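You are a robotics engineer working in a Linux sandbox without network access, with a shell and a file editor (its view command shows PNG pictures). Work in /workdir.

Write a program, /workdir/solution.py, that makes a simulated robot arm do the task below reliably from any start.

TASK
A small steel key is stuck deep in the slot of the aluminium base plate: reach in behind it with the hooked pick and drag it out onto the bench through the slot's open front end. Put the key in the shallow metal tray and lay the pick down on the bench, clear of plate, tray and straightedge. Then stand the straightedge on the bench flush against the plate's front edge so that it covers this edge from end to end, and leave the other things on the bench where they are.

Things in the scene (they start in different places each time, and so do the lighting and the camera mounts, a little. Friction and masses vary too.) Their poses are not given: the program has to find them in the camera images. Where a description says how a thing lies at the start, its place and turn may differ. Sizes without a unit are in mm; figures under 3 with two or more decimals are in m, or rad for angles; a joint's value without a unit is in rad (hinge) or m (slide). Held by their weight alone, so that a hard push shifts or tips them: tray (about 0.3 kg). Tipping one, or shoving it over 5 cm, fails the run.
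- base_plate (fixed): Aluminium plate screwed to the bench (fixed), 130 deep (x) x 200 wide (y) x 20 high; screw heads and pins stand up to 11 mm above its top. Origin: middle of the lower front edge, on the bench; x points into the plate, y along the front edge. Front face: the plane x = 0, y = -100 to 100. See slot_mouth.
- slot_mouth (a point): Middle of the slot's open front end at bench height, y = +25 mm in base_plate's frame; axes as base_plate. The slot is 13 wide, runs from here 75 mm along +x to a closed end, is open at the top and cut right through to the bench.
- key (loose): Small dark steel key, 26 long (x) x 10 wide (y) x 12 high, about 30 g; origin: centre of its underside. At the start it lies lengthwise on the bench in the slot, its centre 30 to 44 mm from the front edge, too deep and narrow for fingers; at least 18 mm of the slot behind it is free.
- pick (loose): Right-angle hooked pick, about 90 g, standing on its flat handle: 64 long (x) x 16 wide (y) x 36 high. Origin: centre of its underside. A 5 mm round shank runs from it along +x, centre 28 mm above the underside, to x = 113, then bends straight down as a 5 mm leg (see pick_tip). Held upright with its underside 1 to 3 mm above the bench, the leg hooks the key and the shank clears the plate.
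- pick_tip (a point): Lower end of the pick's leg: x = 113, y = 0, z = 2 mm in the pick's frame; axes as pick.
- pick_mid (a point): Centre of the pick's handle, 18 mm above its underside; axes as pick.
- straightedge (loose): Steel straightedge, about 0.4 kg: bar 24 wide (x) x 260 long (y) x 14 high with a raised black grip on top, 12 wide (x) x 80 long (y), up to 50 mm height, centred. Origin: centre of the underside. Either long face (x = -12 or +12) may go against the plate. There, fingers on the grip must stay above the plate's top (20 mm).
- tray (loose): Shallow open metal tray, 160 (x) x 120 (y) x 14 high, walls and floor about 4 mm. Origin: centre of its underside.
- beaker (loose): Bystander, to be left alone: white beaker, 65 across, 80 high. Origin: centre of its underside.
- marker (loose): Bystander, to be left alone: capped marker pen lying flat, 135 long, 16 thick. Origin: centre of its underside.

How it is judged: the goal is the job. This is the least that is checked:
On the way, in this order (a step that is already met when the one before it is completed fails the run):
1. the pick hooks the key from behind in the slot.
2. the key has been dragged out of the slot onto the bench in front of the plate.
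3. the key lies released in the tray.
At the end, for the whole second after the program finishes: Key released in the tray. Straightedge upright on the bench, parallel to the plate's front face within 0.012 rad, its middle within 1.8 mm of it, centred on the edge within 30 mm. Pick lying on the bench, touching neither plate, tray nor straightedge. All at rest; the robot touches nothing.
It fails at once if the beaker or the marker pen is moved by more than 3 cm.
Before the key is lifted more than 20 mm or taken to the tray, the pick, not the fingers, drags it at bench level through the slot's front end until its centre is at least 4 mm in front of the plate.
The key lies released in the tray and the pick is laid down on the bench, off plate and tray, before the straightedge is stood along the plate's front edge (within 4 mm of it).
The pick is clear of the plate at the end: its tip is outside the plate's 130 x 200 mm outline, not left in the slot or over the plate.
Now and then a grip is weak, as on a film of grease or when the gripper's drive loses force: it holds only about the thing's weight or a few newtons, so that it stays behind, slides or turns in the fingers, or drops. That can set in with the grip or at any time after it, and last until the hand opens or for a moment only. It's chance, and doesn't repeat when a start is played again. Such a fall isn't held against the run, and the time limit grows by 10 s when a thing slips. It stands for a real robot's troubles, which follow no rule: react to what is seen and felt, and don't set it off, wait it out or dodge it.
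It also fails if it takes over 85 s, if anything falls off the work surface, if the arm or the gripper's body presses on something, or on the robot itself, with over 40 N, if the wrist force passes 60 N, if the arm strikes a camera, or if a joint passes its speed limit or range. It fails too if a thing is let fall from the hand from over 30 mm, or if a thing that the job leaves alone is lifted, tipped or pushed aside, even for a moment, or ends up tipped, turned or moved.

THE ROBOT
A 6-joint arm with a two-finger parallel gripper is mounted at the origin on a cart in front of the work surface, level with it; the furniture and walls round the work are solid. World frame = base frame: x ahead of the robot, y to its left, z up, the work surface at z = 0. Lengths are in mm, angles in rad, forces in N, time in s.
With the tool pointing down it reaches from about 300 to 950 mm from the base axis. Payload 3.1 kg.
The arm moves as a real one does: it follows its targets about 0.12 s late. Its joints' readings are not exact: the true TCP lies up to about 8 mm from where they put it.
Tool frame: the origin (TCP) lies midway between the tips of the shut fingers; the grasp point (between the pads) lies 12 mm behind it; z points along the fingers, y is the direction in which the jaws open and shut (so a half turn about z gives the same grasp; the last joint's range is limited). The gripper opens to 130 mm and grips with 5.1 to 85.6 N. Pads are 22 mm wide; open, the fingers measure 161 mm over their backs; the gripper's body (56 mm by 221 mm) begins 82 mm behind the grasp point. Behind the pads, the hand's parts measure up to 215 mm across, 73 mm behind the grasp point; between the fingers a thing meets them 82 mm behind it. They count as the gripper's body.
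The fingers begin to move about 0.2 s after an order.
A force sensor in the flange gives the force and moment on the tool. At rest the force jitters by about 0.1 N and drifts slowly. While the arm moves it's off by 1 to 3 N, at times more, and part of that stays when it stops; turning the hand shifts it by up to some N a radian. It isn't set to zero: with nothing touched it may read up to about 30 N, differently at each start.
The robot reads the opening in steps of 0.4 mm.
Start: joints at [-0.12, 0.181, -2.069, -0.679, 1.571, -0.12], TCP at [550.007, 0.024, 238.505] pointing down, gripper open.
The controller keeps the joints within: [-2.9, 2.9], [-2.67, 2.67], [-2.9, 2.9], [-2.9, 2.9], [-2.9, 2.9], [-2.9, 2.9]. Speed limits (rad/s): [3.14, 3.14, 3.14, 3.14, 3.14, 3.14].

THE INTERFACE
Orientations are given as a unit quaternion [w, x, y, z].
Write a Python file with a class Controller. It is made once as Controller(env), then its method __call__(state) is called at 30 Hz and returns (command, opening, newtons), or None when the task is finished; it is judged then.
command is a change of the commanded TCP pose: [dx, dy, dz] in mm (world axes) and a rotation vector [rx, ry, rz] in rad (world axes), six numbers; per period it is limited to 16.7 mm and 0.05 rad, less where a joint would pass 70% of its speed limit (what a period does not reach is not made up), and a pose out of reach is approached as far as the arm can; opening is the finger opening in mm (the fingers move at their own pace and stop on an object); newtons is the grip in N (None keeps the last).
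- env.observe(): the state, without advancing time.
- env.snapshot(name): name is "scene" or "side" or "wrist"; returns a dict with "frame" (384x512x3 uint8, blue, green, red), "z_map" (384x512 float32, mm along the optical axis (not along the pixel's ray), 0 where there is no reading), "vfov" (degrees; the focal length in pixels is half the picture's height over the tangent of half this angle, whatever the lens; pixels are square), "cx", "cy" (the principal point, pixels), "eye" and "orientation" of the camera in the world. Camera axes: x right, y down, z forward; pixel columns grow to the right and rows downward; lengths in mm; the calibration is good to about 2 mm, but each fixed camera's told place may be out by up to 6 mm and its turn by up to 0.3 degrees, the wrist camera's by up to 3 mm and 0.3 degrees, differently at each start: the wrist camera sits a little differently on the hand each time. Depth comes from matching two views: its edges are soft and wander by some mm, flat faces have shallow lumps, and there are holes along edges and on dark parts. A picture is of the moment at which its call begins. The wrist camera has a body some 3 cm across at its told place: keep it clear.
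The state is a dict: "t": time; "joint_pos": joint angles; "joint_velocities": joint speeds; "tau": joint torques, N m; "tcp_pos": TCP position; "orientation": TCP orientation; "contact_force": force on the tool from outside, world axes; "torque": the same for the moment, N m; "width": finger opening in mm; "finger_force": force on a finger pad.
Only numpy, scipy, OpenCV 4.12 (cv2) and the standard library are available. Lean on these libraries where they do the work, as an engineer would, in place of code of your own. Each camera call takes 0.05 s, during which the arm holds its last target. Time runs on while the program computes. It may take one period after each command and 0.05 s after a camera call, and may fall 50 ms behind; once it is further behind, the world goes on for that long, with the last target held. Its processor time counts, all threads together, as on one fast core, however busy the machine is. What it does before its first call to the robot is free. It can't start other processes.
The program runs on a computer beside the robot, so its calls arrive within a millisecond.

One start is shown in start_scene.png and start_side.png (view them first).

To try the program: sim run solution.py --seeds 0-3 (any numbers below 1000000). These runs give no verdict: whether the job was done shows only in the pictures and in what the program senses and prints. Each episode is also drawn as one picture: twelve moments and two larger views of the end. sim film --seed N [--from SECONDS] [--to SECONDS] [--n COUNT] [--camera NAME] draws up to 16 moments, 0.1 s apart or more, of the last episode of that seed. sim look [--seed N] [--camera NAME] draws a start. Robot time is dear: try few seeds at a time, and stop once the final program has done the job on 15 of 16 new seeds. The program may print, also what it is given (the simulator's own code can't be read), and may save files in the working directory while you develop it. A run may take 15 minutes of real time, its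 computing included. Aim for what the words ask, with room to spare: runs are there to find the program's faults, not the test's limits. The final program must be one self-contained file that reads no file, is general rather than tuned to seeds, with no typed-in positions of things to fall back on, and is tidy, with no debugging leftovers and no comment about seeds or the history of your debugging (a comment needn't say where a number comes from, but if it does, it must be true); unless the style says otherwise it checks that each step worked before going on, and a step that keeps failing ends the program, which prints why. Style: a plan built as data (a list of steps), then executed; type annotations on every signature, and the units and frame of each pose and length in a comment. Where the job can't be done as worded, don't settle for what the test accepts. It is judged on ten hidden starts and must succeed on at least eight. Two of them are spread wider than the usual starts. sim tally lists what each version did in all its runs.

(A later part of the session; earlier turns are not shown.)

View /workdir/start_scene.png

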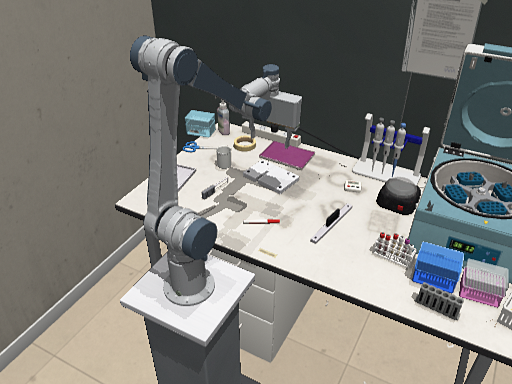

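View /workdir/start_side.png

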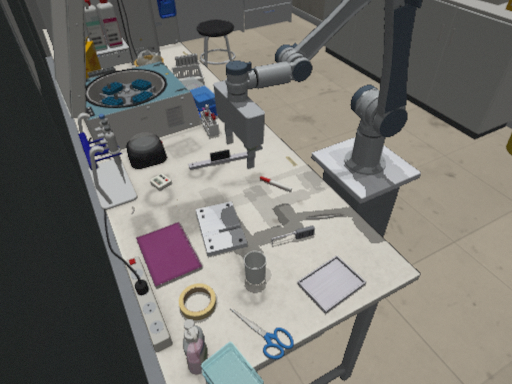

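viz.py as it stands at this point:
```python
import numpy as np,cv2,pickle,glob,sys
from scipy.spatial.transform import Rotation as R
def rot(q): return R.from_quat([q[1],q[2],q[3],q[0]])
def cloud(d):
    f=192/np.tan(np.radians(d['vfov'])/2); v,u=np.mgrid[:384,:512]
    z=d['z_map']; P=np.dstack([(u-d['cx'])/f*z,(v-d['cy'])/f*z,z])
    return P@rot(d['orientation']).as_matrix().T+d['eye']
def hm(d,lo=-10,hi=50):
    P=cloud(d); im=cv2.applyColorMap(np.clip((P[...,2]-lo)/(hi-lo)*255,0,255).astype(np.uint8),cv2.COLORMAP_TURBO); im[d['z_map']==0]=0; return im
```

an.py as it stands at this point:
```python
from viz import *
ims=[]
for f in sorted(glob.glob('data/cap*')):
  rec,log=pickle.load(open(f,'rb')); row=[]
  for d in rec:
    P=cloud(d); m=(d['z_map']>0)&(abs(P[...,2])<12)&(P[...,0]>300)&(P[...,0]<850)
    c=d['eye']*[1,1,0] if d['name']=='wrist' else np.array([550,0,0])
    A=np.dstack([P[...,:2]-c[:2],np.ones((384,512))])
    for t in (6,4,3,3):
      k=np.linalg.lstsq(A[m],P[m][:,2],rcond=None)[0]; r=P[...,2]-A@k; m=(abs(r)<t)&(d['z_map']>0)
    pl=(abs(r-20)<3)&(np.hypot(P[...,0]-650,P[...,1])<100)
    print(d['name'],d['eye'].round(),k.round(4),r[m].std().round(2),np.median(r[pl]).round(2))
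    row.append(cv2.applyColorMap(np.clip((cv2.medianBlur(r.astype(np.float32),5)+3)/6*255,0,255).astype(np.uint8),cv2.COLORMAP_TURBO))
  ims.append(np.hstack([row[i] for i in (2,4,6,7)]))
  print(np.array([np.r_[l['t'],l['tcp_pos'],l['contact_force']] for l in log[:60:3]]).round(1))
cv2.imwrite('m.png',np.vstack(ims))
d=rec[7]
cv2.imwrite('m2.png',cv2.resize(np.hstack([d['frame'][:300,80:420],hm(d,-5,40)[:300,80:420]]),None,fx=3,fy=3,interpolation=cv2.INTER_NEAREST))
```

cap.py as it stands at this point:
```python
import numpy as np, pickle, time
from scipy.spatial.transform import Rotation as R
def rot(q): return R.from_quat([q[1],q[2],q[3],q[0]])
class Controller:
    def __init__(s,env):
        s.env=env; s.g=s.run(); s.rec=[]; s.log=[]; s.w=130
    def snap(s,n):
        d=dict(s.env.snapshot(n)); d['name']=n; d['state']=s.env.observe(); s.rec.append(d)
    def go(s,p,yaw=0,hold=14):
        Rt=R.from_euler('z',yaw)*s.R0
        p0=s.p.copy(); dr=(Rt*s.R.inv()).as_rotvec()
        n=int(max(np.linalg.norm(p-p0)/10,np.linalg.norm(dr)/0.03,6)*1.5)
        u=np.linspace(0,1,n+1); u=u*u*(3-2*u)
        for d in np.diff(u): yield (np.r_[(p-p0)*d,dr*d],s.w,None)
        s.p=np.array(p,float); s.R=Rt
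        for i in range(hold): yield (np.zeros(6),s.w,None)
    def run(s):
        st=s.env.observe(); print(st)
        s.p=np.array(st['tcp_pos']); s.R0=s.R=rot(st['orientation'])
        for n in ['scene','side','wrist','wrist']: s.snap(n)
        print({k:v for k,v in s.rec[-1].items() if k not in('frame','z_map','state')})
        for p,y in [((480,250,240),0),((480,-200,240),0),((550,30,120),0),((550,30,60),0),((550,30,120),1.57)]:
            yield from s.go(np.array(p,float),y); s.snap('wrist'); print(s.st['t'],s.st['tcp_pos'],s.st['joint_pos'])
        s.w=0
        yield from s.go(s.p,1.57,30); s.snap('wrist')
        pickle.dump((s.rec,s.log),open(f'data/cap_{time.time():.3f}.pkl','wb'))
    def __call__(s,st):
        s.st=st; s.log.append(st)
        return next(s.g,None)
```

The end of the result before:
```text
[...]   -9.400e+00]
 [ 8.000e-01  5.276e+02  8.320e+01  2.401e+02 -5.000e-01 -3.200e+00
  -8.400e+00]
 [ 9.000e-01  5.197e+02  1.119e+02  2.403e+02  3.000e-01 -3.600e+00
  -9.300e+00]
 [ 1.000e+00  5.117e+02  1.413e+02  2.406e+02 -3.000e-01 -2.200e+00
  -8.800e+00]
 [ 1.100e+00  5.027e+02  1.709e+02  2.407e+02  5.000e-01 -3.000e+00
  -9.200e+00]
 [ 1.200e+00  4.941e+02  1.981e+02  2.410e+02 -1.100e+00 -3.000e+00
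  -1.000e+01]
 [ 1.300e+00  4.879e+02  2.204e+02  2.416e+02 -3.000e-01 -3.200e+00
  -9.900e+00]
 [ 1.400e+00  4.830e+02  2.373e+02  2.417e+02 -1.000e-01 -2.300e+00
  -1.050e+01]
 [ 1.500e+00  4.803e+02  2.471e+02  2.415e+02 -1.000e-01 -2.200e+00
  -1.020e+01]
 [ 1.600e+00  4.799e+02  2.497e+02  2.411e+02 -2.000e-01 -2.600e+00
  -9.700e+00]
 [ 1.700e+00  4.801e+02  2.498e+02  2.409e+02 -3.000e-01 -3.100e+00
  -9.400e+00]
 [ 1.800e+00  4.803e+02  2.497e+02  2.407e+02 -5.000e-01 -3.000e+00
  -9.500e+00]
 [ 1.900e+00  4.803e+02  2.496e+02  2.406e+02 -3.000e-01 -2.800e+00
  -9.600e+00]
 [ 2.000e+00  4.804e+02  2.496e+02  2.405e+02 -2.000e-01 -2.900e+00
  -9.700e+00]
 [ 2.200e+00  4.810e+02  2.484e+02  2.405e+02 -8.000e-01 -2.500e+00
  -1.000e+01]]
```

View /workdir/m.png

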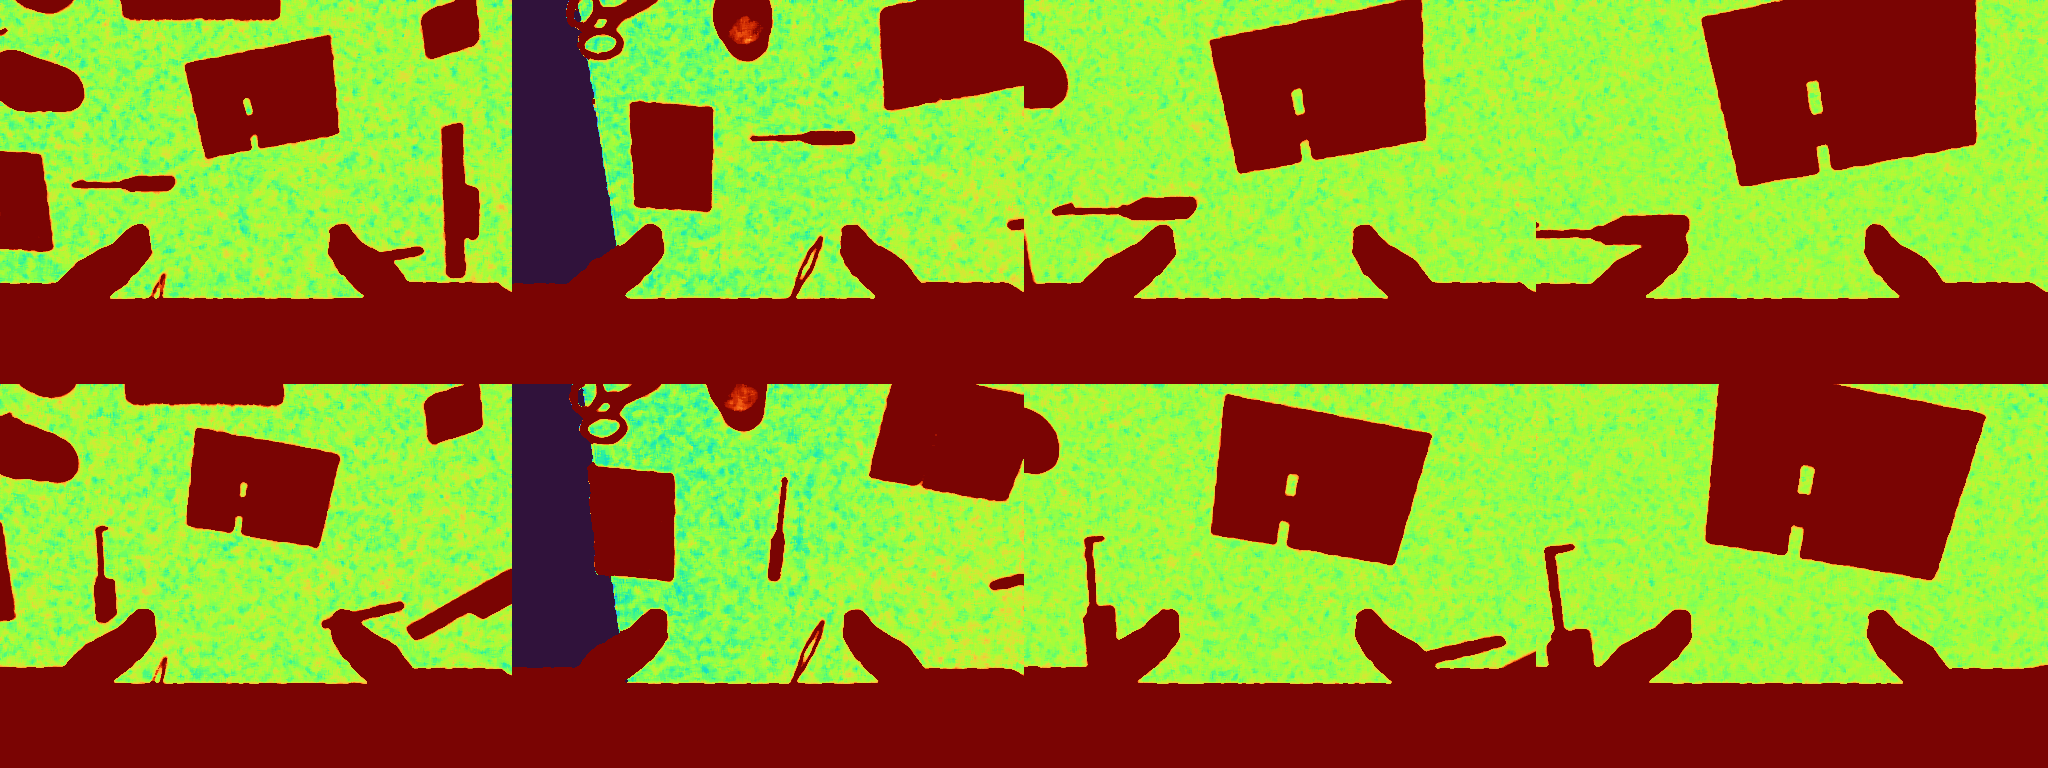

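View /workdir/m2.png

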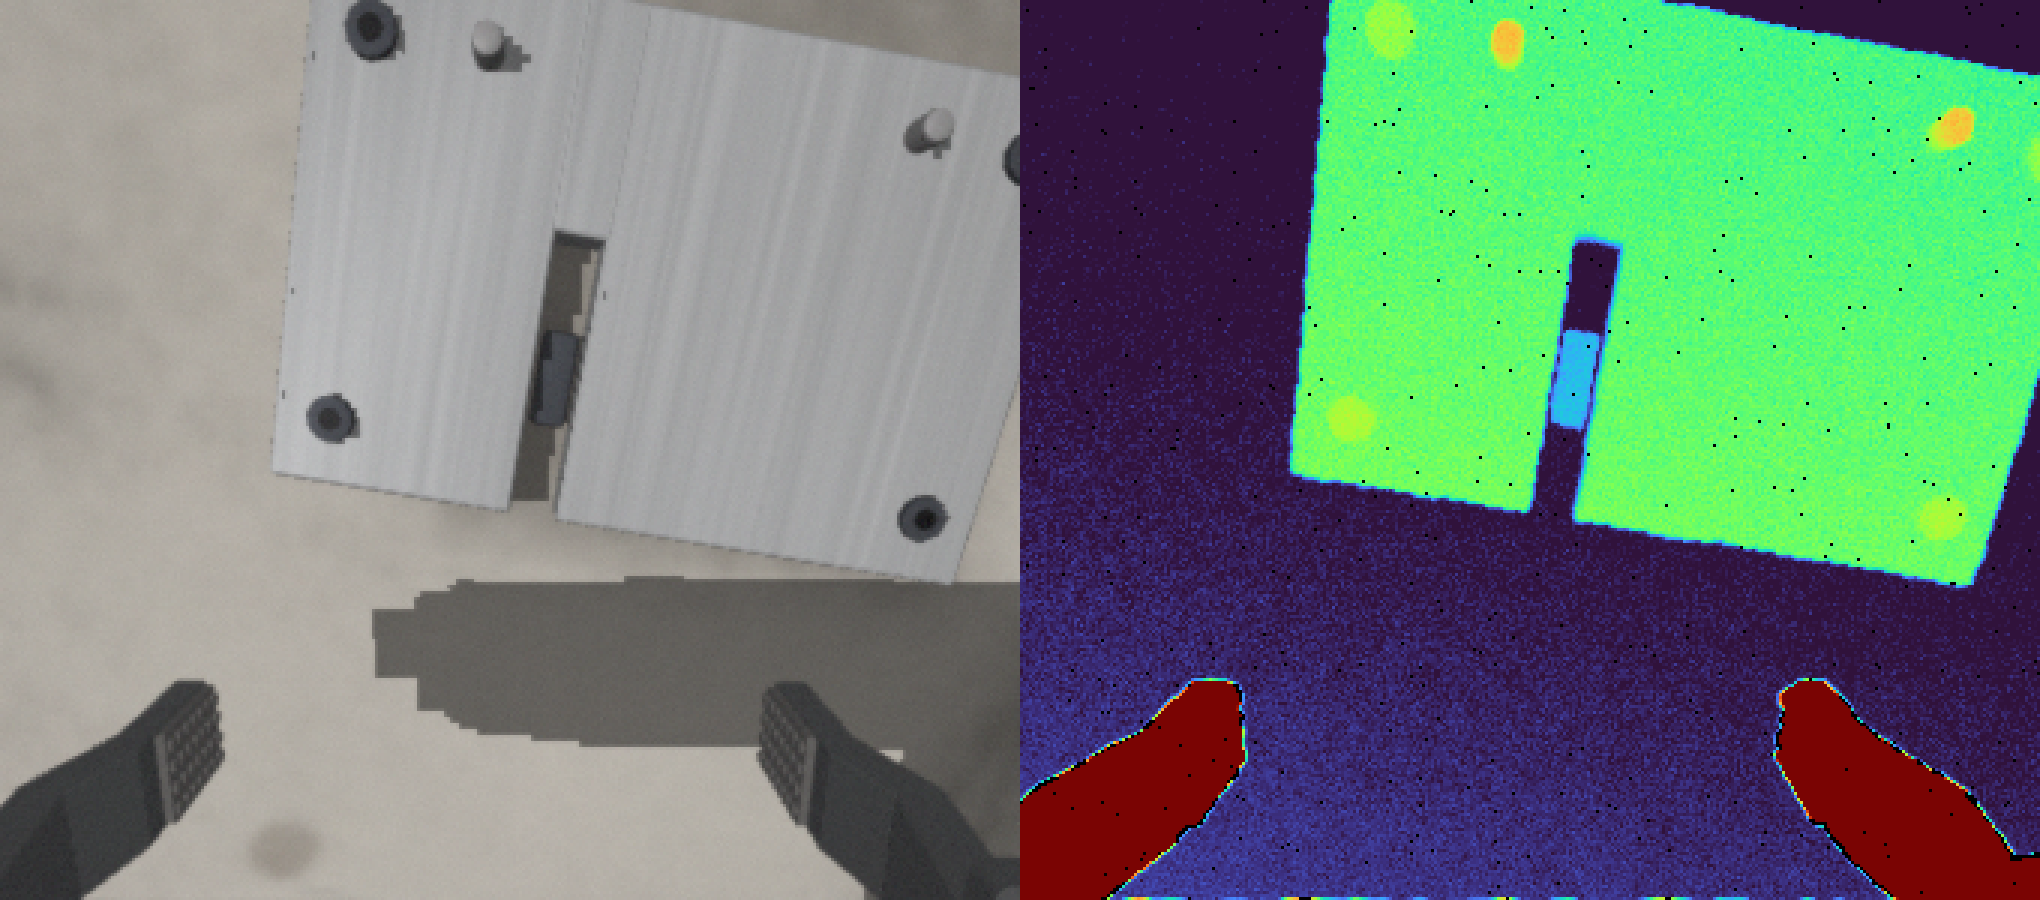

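```bash
cd /workdir; mkdir -p old; mv data/cap* old/; python3 - <<'E'
s=open('cap.py').read()
a=s.index("    def run(s)"); b=s.index("    def __call__")
s=s[:a]+'''    def run(s):
        st=s.env.observe()
        s.p=np.array(st['tcp_pos']); s.R0=s.R=rot(st['orientation'])
        s.snap('wrist')
        yield from s.go(np.array((570,50,420.)),0,8); s.snap('wrist')
        pickle.dump((s.rec,s.log),open(f'data/cap_{time.time():.3f}.pkl','wb'))
'''+s[b:]
open('cap2.py','w').write(s)
E
sim run cap2.py --seeds 10-21 | tail -3
python3 -c "
from viz import *
t=[pickle.load(open(f,'rb'))[0][1] for f in sorted(glob.glob('data/cap*'))]
print(t[0]['state'])
for n,im in (('m',[d['frame'][:300] for d in t]),('m2',[hm(d)[:300] for d in t])):
  cv2.imwrite(n+'.png',np.vstack([np.hstack(im[i:i+3]) for i in (0,3,6,9)]))
"
```

View /workdir/m.png

View /workdir/m2.png

```text
seed 20 drawn, picture: /workdir/pics/film_14_20.png
seed 21 drawn, picture: /workdir/pics/film_14_21.png
12 run
{'t': 1.3, 'joint_pos': array([-0.02880712,  0.06842596, -1.62813516, -0.12591851,  1.57142041,
       -0.02933377]), 'joint_velocities': array([ 1.41290338e-05, -2.56459323e-04,  3.33391586e-03,  2.39437837e-03,
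       -2.42317847e-03,  6.56553007e-04]), 'tau': array([  1.16089754, -20.17555345,  21.69889548,  -3.17114505,
        -0.2612866 ,   0.30911123]), 'tcp_pos': array([570.1892856 ,  49.67004161, 420.64575275]), 'orientation': array([-3.09674204e-04,  9.99999914e-01,  2.63346687e-04,  8.58995506e-05]), 'contact_force': array([-5.029709  ,  3.56521775, -4.39870228]), 'torque': array([-0.01937399,  0.02522197,  0.06822407]), 'finger_force': 0.0, 'width': 130.083}
```

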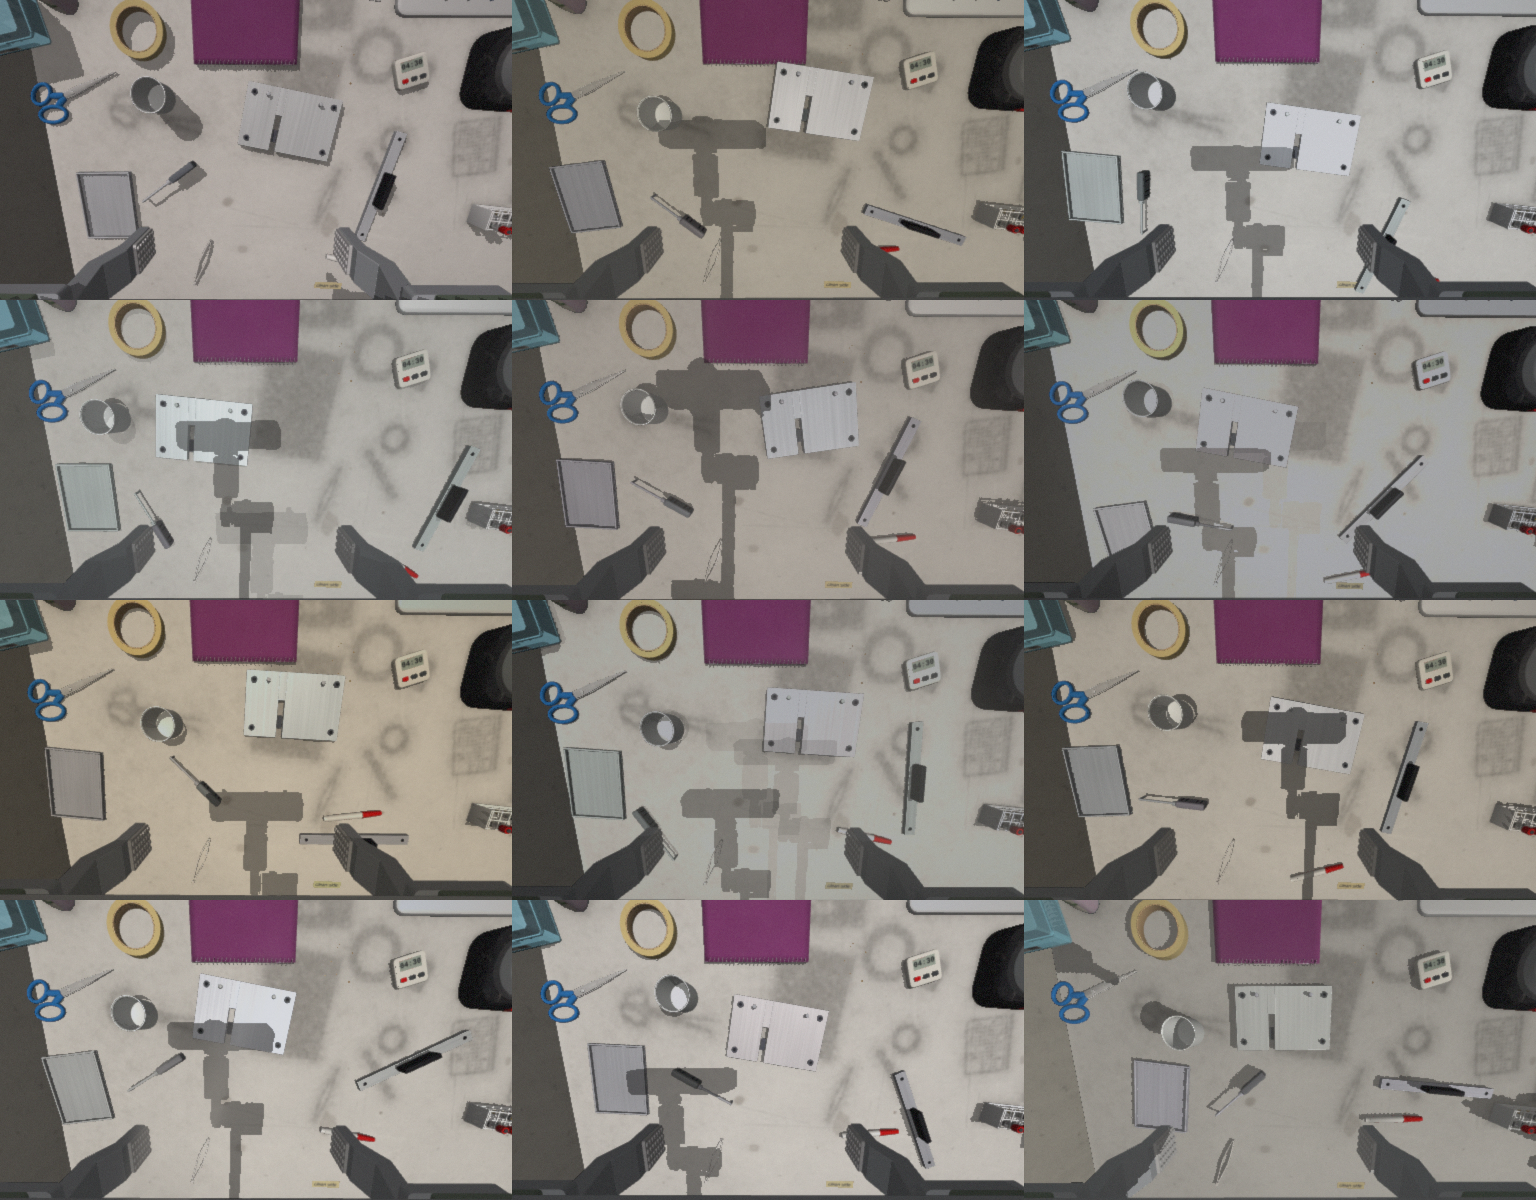

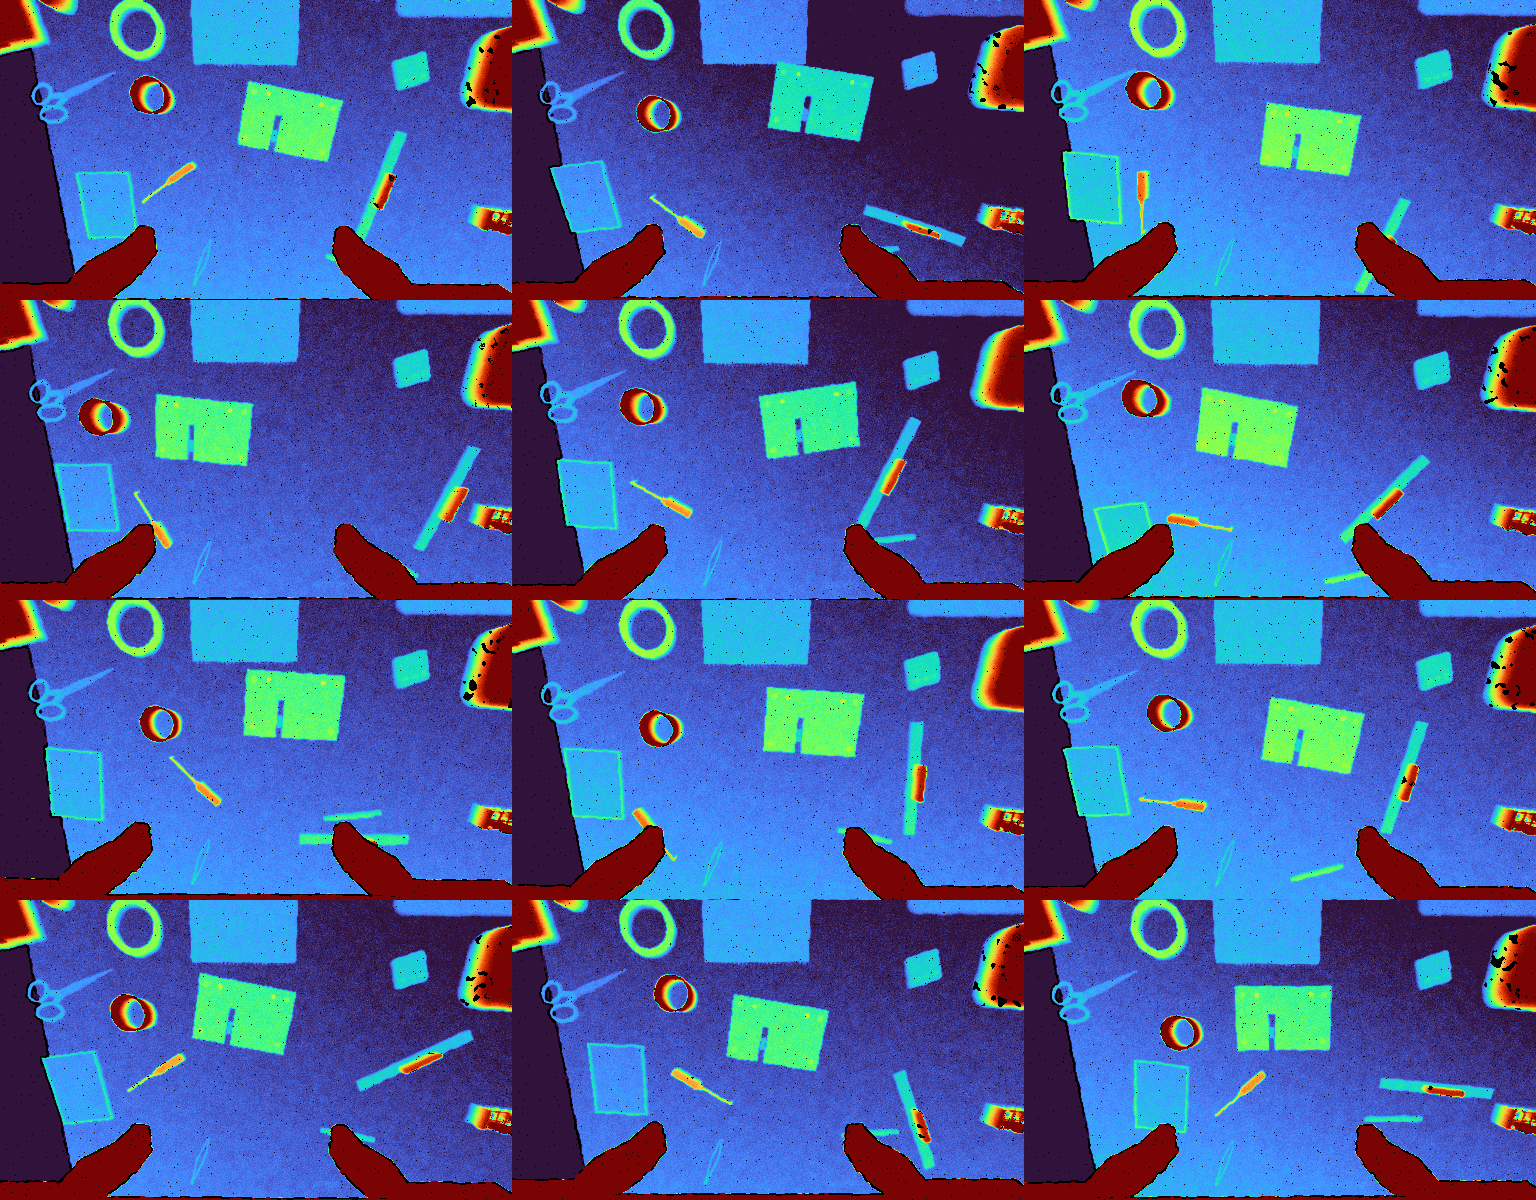

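```bash
cd /workdir; cat > an.py <<'E'
from viz import *
ims=[]
for f in sorted(glob.glob('data/cap*')):
  rec,log=pickle.load(open(f,'rb')); row=[]
  for d in rec:
    s=d['state'];P=(cloud(d)-s['tcp_pos'])@rot(s['orientation']).as_matrix()
    Q=P[(d['z_map']>0)&(P[...,2]<15)&(P[...,2]>-70)]
    out=[]
    for sg in(1,-1):
      q=Q[Q[:,1]*sg>0]; 
      pad=q[(q[:,2]>-20)&(q[:,2]<-6)&(abs(q[:,0])<6)&(abs(abs(q[:,1])-65)<6)]
      y=np.median(pad[:,1])
      fr=q[(q[:,2]>-30)&(q[:,2]<-10)&((q[:,1]-y)*sg>4)&((q[:,1]-y)*sg<10)]
      out+=[y,np.median(fr[:,0]),len(pad),len(fr)]
    print(np.round(out,2))
  if len(ims)<3:
    im=np.zeros((600,1800,3),np.uint8)
    for q in Q[Q[:,1]>0]:
      for k,(a,b) in enumerate(((q[1]-75,q[2]+30),(q[0],q[2]+30),(q[0],q[1]-75))):
        cv2.circle(im,(int(300+600*k+a*7),int(300+b*7)),1,(255,255,255),-1)
    for k in range(3):
      cv2.line(im,(600*k,510),(600*k+600,510),(0,0,255));cv2.line(im,(600*k+300,0),(600*k+300,600),(0,0,255))
    ims.append(im)
cv2.imwrite('m.png',np.vstack(ims[:2]))
print(np.array([np.r_[l['t'],l['tcp_pos'],l['contact_force']] for l in log]).round(1))
E
python3 an.py
```

View /workdir/m.png

```text
[ 66.37   8.11 109.   109.   -64.06   8.13 148.   101.  ]
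[ 66.05   8.2  108.   116.   -63.7    8.01 151.   104.  ]
[ 63.73   8.52 127.   102.   -67.4    8.16 157.   103.  ]
[ 63.58   8.6  122.    96.   -67.39   8.11 157.   102.  ]
[ 65.18  11.23 110.    96.   -65.58  11.3  142.    96.  ]
[ 64.78  11.22 109.   105.   -65.18  11.43 141.    93.  ]
[ 67.01  10.22 106.   107.   -63.78  10.04 123.   102.  ]
[ 66.69  10.14 110.   104.   -63.49   9.96 127.   103.  ]
[ 66.08   8.92 115.   106.   -64.66   8.9  135.   102.  ]
[ 65.88   8.82 113.   103.   -64.38   8.98 136.   102.  ]
[ 62.73  10.55  93.    92.   -67.94  10.58 136.   103.  ]
[ 62.59  10.42  96.   101.   -67.85  10.67 134.    97.  ]
[ 65.04  11.88 107.   104.   -65.74  12.37 151.    94.  ]
[ 64.83  11.94 110.   113.   -65.66  12.44 146.   102.  ]
[ 64.97   8.66 103.    94.   -65.57   8.8  129.    98.  ]
[ 64.57   8.69 106.   105.   -65.37   8.82 131.   101.  ]
[ 65.8    8.61 112.   104.   -64.63   8.69 133.   100.  ]
[ 65.68   8.52 106.    99.   -64.47   8.67 137.   101.  ]
[ 63.79   9.16 106.   101.   -66.77   9.93 133.   100.  ]
[ 63.47   9.34 103.   112.   -66.88   9.89 131.    86.  ]
[ 65.73  11.07 111.   104.   -65.25  11.08 137.    99.  ]
[ 65.24  11.2  113.   111.   -65.12  11.15 131.    90.  ]
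[ 65.59  10.31 103.   102.   -65.18  10.27 129.    93.  ]
[ 65.35  10.3  110.    97.   -65.03  10.25 127.    98.  ]
[[ 0.000e+00  5.494e+02  7.000e-01  2.380e+02  7.500e+00 -1.700e+00
   1.400e+00]
 [ 1.000e-01  5.494e+02  7.000e-01  2.380e+02  7.500e+00 -1.900e+00
   1.500e+00]
 [ 1.000e-01  5.495e+02  7.000e-01  2.381e+02  7.400e+00 -1.500e+00
   1.000e+00]
 [ 2.000e-01  5.497e+02  7.000e-01  2.386e+02  7.600e+00 -1.400e+00
   5.000e-01]
 [ 2.000e-01  5.498e+02  6.000e-01  2.397e+02  7.400e+00 -1.000e+00
   3.000e-01]
 [ 2.000e-01  5.500e+02  6.000e-01  2.415e+02  7.800e+00 -1.200e+00
  -1.000e-01]
 [ 2.000e-01  5.502e+02  1.000e-01  2.444e+02  8.000e+00 -5.000e-01
   4.000e-01]
 [ 3.000e-01  5.506e+02  7.000e-01  2.484e+02  8.000e+00 -1.600e+00
   2.000e-01]
 [ 3.000e-01  5.513e+02  2.100e+00  2.533e+02  7.600e+00 -1.700e+00
   6.000e-01]
 [ 4.000e-01  5.520e+02  3.600e+00  2.591e+02  7.700e+00 -1.100e+00
   5.000e-01]
 [ 4.000e-01  5.529e+02  5.300e+00  2.657e+02  6.900e+00 -1.100e+00
   6.000e-01]
 [ 4.000e-01  5.538e+02  7.300e+00  2.731e+02  7.200e+00 -7.000e-01
   1.000e-01]
 [ 4.000e-01  5.548e+02  9.400e+00  2.811e+02  6.800e+00 -1.400e+00
   1.000e-01]
 [ 5.000e-01  5.559e+02  1.170e+01  2.896e+02  6.800e+00 -1.300e+00
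  -7.000e-01]
 [ 5.000e-01  5.570e+02  1.420e+01  2.985e+02  7.800e+00 -1.900e+00
   4.000e-01]
 [ 6.000e-01  5.582e+02  1.660e+01  3.078e+02  6.700e+00 -1.700e+00
   1.000e-01]
 [ 6.000e-01  5.593e+02  1.920e+01  3.173e+02  7.700e+00 -2.300e+00
   1.100e+00]
 [ 6.000e-01  5.605e+02  2.180e+01  3.270e+02  6.800e+00 -1.700e+00
   3.000e-01]
 [ 6.000e-01  5.616e+02  2.440e+01  3.366e+02  7.000e+00 -2.000e+00
   2.000e+00]
 [ 7.000e-01  5.627e+02  2.710e+01  3.462e+02  6.500e+00 -2.500e+00
   2.000e+00]
 [ 7.000e-01  5.639e+02  2.980e+01  3.557e+02  7.400e+00 -1.300e+00
   2.300e+00]
 [ 8.000e-01  5.649e+02  3.260e+01  3.648e+02  7.100e+00 -1.400e+00
   8.000e-01]
 [ 8.000e-01  5.659e+02  3.530e+01  3.736e+02  7.300e+00 -2.200e+00
   1.100e+00]
 [ 8.000e-01  5.668e+02  3.810e+01  3.820e+02  7.200e+00 -2.300e+00
   1.400e+00]
 [ 8.000e-01  5.677e+02  4.090e+01  3.897e+02  6.600e+00 -1.600e+00
   2.100e+00]
 [ 9.000e-01  5.684e+02  4.360e+01  3.968e+02  6.600e+00 -2.000e-01
   2.700e+00]
 [ 9.000e-01  5.691e+02  4.520e+01  4.031e+02  7.000e+00 -2.300e+00
   1.700e+00]
 [ 1.000e+00  5.697e+02  4.650e+01  4.085e+02  7.100e+00 -1.700e+00
   2.600e+00]
 [ 1.000e+00  5.701e+02  4.780e+01  4.130e+02  7.900e+00 -2.000e-01
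   3.400e+00]
 [ 1.000e+00  5.705e+02  4.880e+01  4.164e+02  7.600e+00 -8.000e-01
   3.400e+00]
 [ 1.000e+00  5.707e+02  4.930e+01  4.186e+02  8.100e+00 -6.000e-01
   2.700e+00]
 [ 1.100e+00  5.707e+02  4.970e+01  4.197e+02  7.800e+00 -1.200e+00
   2.000e+00]
 [ 1.100e+00  5.705e+02  4.980e+01  4.201e+02  7.600e+00 -1.500e+00
   1.500e+00]
 [ 1.200e+00  5.703e+02  4.980e+01  4.203e+02  7.100e+00 -1.500e+00
   8.000e-01]
 [ 1.200e+00  5.702e+02  4.980e+01  4.204e+02  7.800e+00 -1.600e+00
   1.300e+00]
 [ 1.200e+00  5.702e+02  4.970e+01  4.205e+02  7.200e+00 -1.700e+00
   1.200e+00]
 [ 1.200e+00  5.702e+02  4.970e+01  4.206e+02  7.300e+00 -1.400e+00
   1.000e+00]]
```

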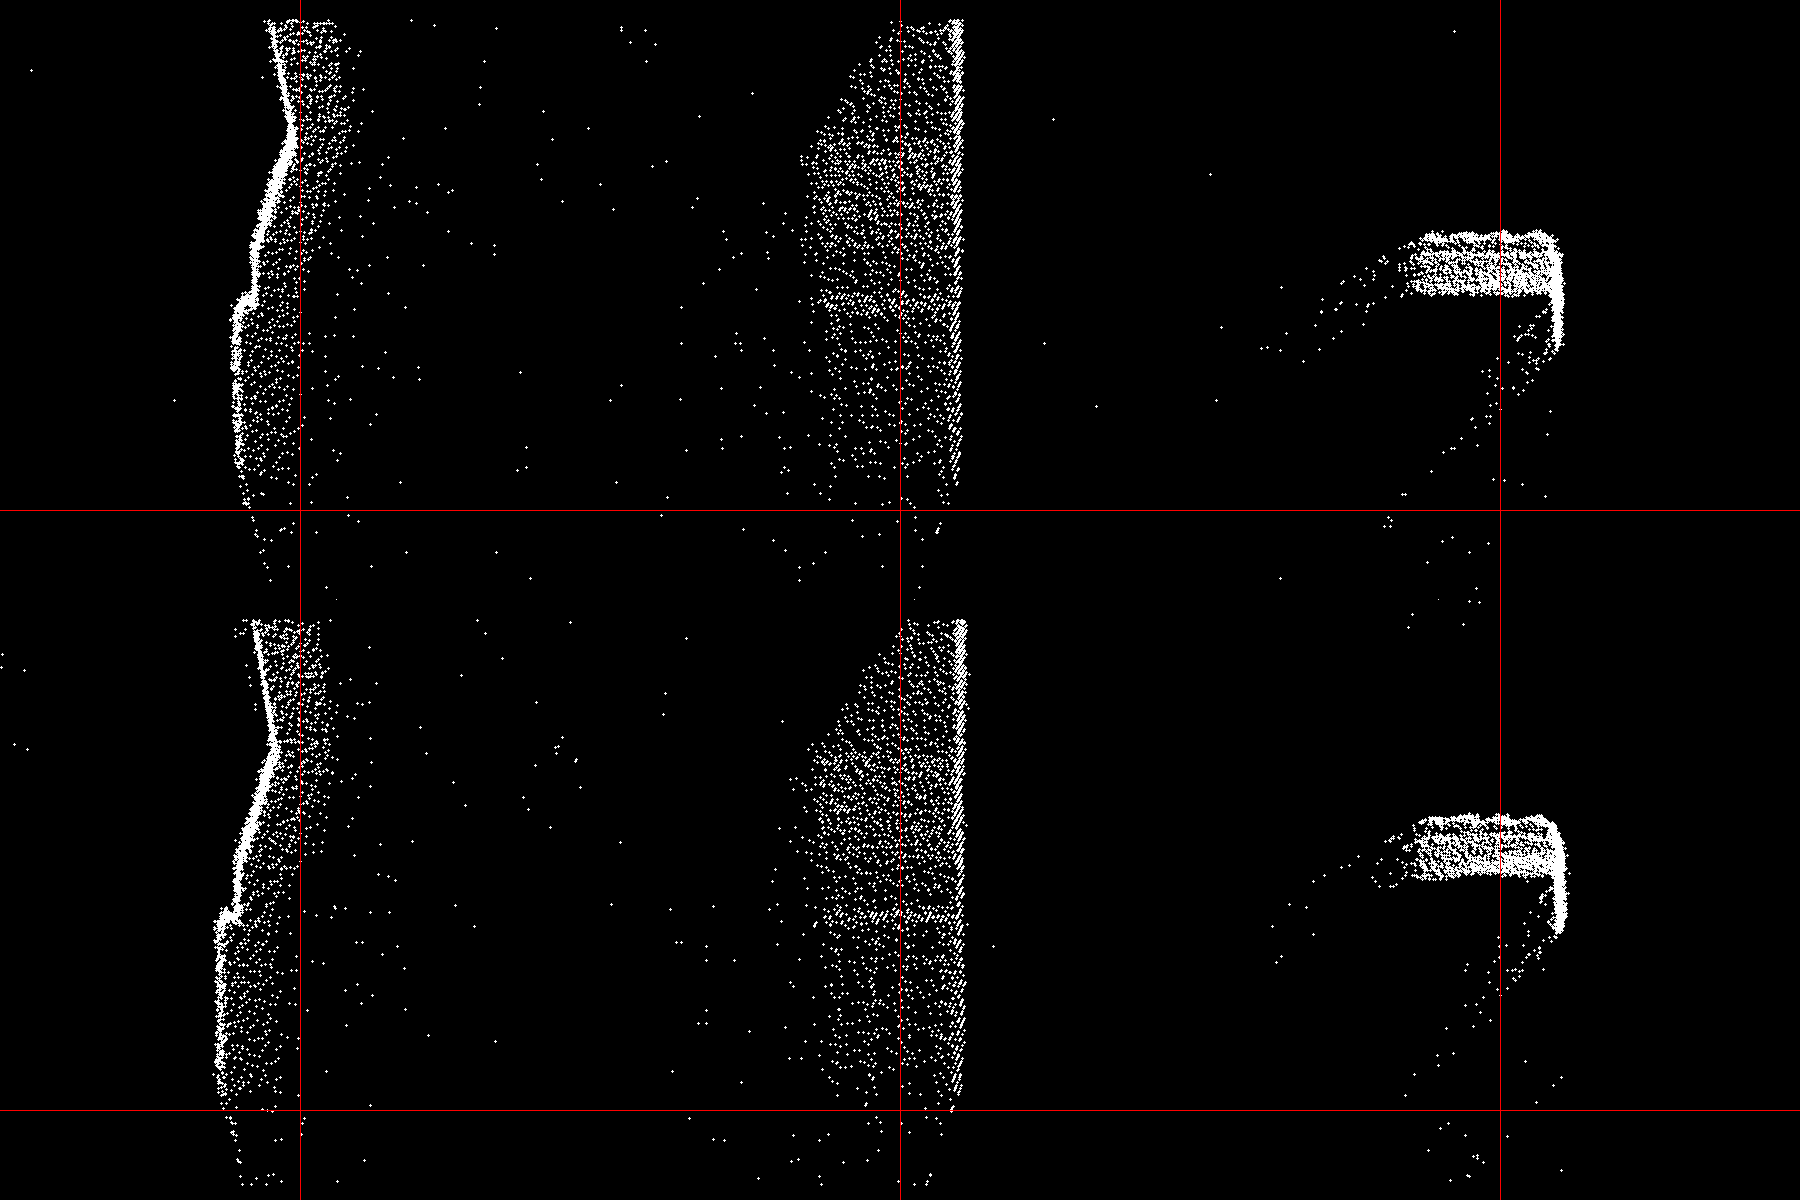

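```bash
cd /workdir; cat >> viz.py <<'E'
def fing(d):
    s=d['state'];P=(cloud(d)-s['tcp_pos'])@rot(s['orientation']).as_matrix()
    Q=P[(d['z_map']>0)&(P[...,2]<15)&(P[...,2]>-70)]
    out=[]
    for sg in(1,-1):
      q=Q[Q[:,1]*sg>0]
      pad=q[(q[:,2]>-22)&(q[:,2]<-8)&(abs(q[:,0])<5)&(abs(abs(q[:,1])-65)<7)]
      y=np.median(pad[:,1]); b=(q[:,1]-y)*sg
      x=np.median(q[(q[:,2]>-30)&(q[:,2]<-10)&(b>4)&(b<10),0])
      sh=q[(abs(q[:,2]+29)<6)&(b>.7)&(b<2.1)&(abs(q[:,0]-x+10)<7)]
      out.append([x,y,np.median(sh[:,2]),len(sh)])
    return np.array(out)
E
python3 -c "
from viz import *
o=[]
for f in sorted(glob.glob('data/cap*')):
  rec,log=pickle.load(open(f,'rb')); a=[fing(d) for d in rec]; o.append(a[0].mean(0)); print(a[0][:,2:].ravel().round(2),a[1][:,2].round(2))
print(np.mean(o,0),np.std(o,0))
"
python3 - <<'E'
s=open('cap.py').read()
a=s.index("    def run(s)"); b=s.index("    def __call__")
s=open('viz.py').read()+s[:a]+'''    def run(s):
        st=s.env.observe()
        s.p=np.array(st['tcp_pos']); s.R0=s.R=rot(st['orientation'])
        s.snap('wrist'); fg=fing(s.rec[0]).mean(0); print(fg)
        s.w=10
        for i in range(30):
            yield (np.zeros(6),s.w,None)
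            if i%3==0: print(round(s.st['width'],1),end=' ')
        yield from s.go(np.array((500,20,25.)),0,12); s.snap('wrist')
        d=s.rec[-1];P=cloud(d);m=(d['z_map']>0)&(abs(P[...,2])<12)
        A=np.dstack([P[...,:2]-s.st['tcp_pos'][:2],np.ones((384,512))])
        for t in (6,4,3,3):
            k=np.linalg.lstsq(A[m],P[m][:,2],rcond=None)[0]; r=P[...,2]-A@k; m=(abs(r)<t)&(d['z_map']>0)
        print(k)
        yield from s.go(np.array((500,20,k[2]+6)),0,12)
        f0=s.st['contact_force'].copy(); z=s.p[2]
        for i in range(70):
            z-=.2
            yield (np.array([0,0,-.2,0,0,0]),s.w,None)
            f=s.st['contact_force']-f0
            if f[2]>1 or i%8==0: print(round(z-k[2],2),(s.st['tcp_pos'][2]-k[2]).round(2),f.round(1))
            if f[2]>15:break
        for i in range(8):
            yield (np.zeros(6),s.w,None); print((s.st['tcp_pos'][2]-k[2]).round(2),(s.st['contact_force']-f0).round(1))
'''+s[b:]
open('cap3.py','w').write(s)
E
sim run cap3.py --seeds 10-12
```

```text
[-29.81  60.   -29.36  82.  ] [-29.66 -28.81]
[-27.81  69.   -28.52  79.  ] [-27.86 -28.89]
[-31.62  52.   -31.86  66.  ] [-31.45 -31.36]
[-30.21  90.   -30.15  69.  ] [-29.99 -30.12]
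[-29.3   72.   -30.15  61.  ] [-29.57 -30.31]
[-31.7   65.   -32.09  69.  ] [-31.49 -32.03]
[-31.61  61.   -31.28  76.  ] [-31.64 -31.31]
[-31.56  56.   -31.41  71.  ] [-31.09 -31.09]
[-31.71  61.   -31.93  67.  ] [-32.04 -31.35]
[-29.29  59.   -29.47  72.  ] [-29.42 -29.81]
[-30.41  65.   -30.02  77.  ] [-30.07 -30.24]
[-30.27  77.   -31.2   60.  ] [-30.5  -31.06]
[  9.81473711  -0.18172434 -30.53008727  68.16666667] [1.23876941 1.19023028 1.13442081 5.10854404]
seed 10: ran (6.02 s, 0.06 s of it while the program computed)
  peaks (forces smoothed over 0.04 s; joint_speed as a share of its limit): {'wrist_N': 22.64, 'joint_speed': 0.36}
  printed:
    [  8.34194772  -1.79797713 -28.16426693  74.        ]
    130.5 130.5 126.9 102.6 73.5 43.2 16.5 11.0 10.2 9.8 [-0.01415393  0.00955557 -5.03424174]
    5.8 6.67 [ 0.1  0.1 -0.1]
    4.2 5.45 [0.4 0.3 0.2]
    2.6 3.82 [0.5 0.2 0.1]
    1.0 2.16 [ 0.3 -0.2  0.2]
    0.2 1.41 [-1.1  0.3  2.8]
    -0.0 1.34 [-2.6  0.1  5.4]
    -0.2 1.34 [-4.3 -0.1  8.4]
    -0.4 1.32 [-5.4 -0.2 11.1]
    -0.6 1.29 [-6.9 -0.1 13.5]
    -0.8 1.26 [-7.8 -0.5 15.5]
    1.28 [-8.7 -0.1 17.8]
    1.26 [-9.3  0.5 18.9]
    1.27 [-10.4  -0.3  20.3]
    1.26 [-10.6  -0.6  20. ]
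    1.26 [-10.1  -0.4  20.3]
    1.27 [-10.1  -0.   19.6]
    1.26 [-10.5  -0.5  20. ]
    1.27 [-10.8  -0.3  20. ]
seed 11: ran (6.27 s)
  peaks (forces smoothed over 0.04 s; joint_speed as a share of its limit): {'wrist_N': 22.65, 'joint_speed': 0.36}
  printed:
    [  8.13051301   1.13126712 -29.58925946  71.        ]
    130.5 130.5 126.9 102.6 73.5 43.2 16.5 11.0 10.2 9.8 [-1.49602606e-02  2.76895036e-03 -3.25630653e+00]
    5.8 6.61 [-0.2 -0.2  0.1]
    4.2 5.48 [ 0.3 -0.4  0.6]
    2.6 3.75 [ 0.5 -0.2  0.2]
    1.0 2.16 [ 0.2 -0.5  0.6]
    -0.6 0.53 [ 0.4 -0.1  0.7]
    -1.6 -0.36 [-1.2  0.1  3.9]
    -1.8 -0.44 [-2.6 -0.   6.6]
    -2.0 -0.42 [-4.3  0.2  9.1]
    -2.2 -0.48 [-5.5 -0.3 11.9]
    -2.4 -0.49 [-6.9 -0.1 14.1]
    -2.6 -0.5 [-8.  -0.5 16.2]
    -0.49 [-8.8 -0.4 18.7]
    -0.49 [-9.5  0.1 19.6]
    -0.51 [-10.   -0.1  21. ]
    -0.52 [-10.7  -0.2  21. ]
    -0.56 [-10.6  -0.1  20.9]
    -0.5 [-10.1  -0.   20.4]
    -0.51 [-10.1   0.   20.5]
    -0.53 [-10.2   0.1  20.8]
seed 12: ran (6.67 s)
  peaks (forces smoothed over 0.04 s; joint_speed as a share of its limit): {'wrist_N': 24.55, 'joint_speed': 0.36}
  printed:
    [ 11.270453    -0.17241956 -31.73827177  59.        ]
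    130.5 130.5 126.9 102.6 73.5 43.2 16.5 11.0 10.2 9.8 [-0.01474109  0.0095063  -0.9817328 ]
    5.8 6.56 [-0.1 -0.5  0.1]
    4.2 5.43 [-0.2  0.1  0.2]
    2.6 3.77 [-0.4  0.  -0.5]
    1.0 2.18 [-0.2  0.2  0.2]
    -0.6 0.57 [ 0.   0.1 -0.2]
    -2.2 -1.03 [-0.5  0.1 -0.1]
    -3.8 -2.61 [-0.6  0.2  1. ]
    -4.0 -2.65 [-2.4  0.1  4.6]
    -4.2 -2.72 [-4.  -0.4  7.7]
    -4.4 -2.73 [-5.3 -0.5 10.4]
    -4.6 -2.77 [-6.9 -0.5 12.6]
    -4.8 -2.77 [-8.  -0.3 14.9]
    -5.0 -2.78 [-9.1 -0.5 17. ]
    -2.82 [-10.2   0.2  19.2]
    -2.85 [-11.6   0.   21.5]
    -2.83 [-11.6  -0.4  22. ]
    -2.82 [-11.6   0.3  21.8]
    -2.82 [-11.6   0.   22. ]
    -2.84 [-11.6   0.   21.6]
    -2.82 [-11.7  -0.4  21.9]
    -2.82 [-11.7   0.1  21.6]
seed 10 drawn, picture: /workdir/pics/film_17_10.png
seed 11 drawn, picture: /workdir/pics/film_17_11.png
seed 12 drawn, picture: /workdir/pics/film_17_12.png
3 run
```

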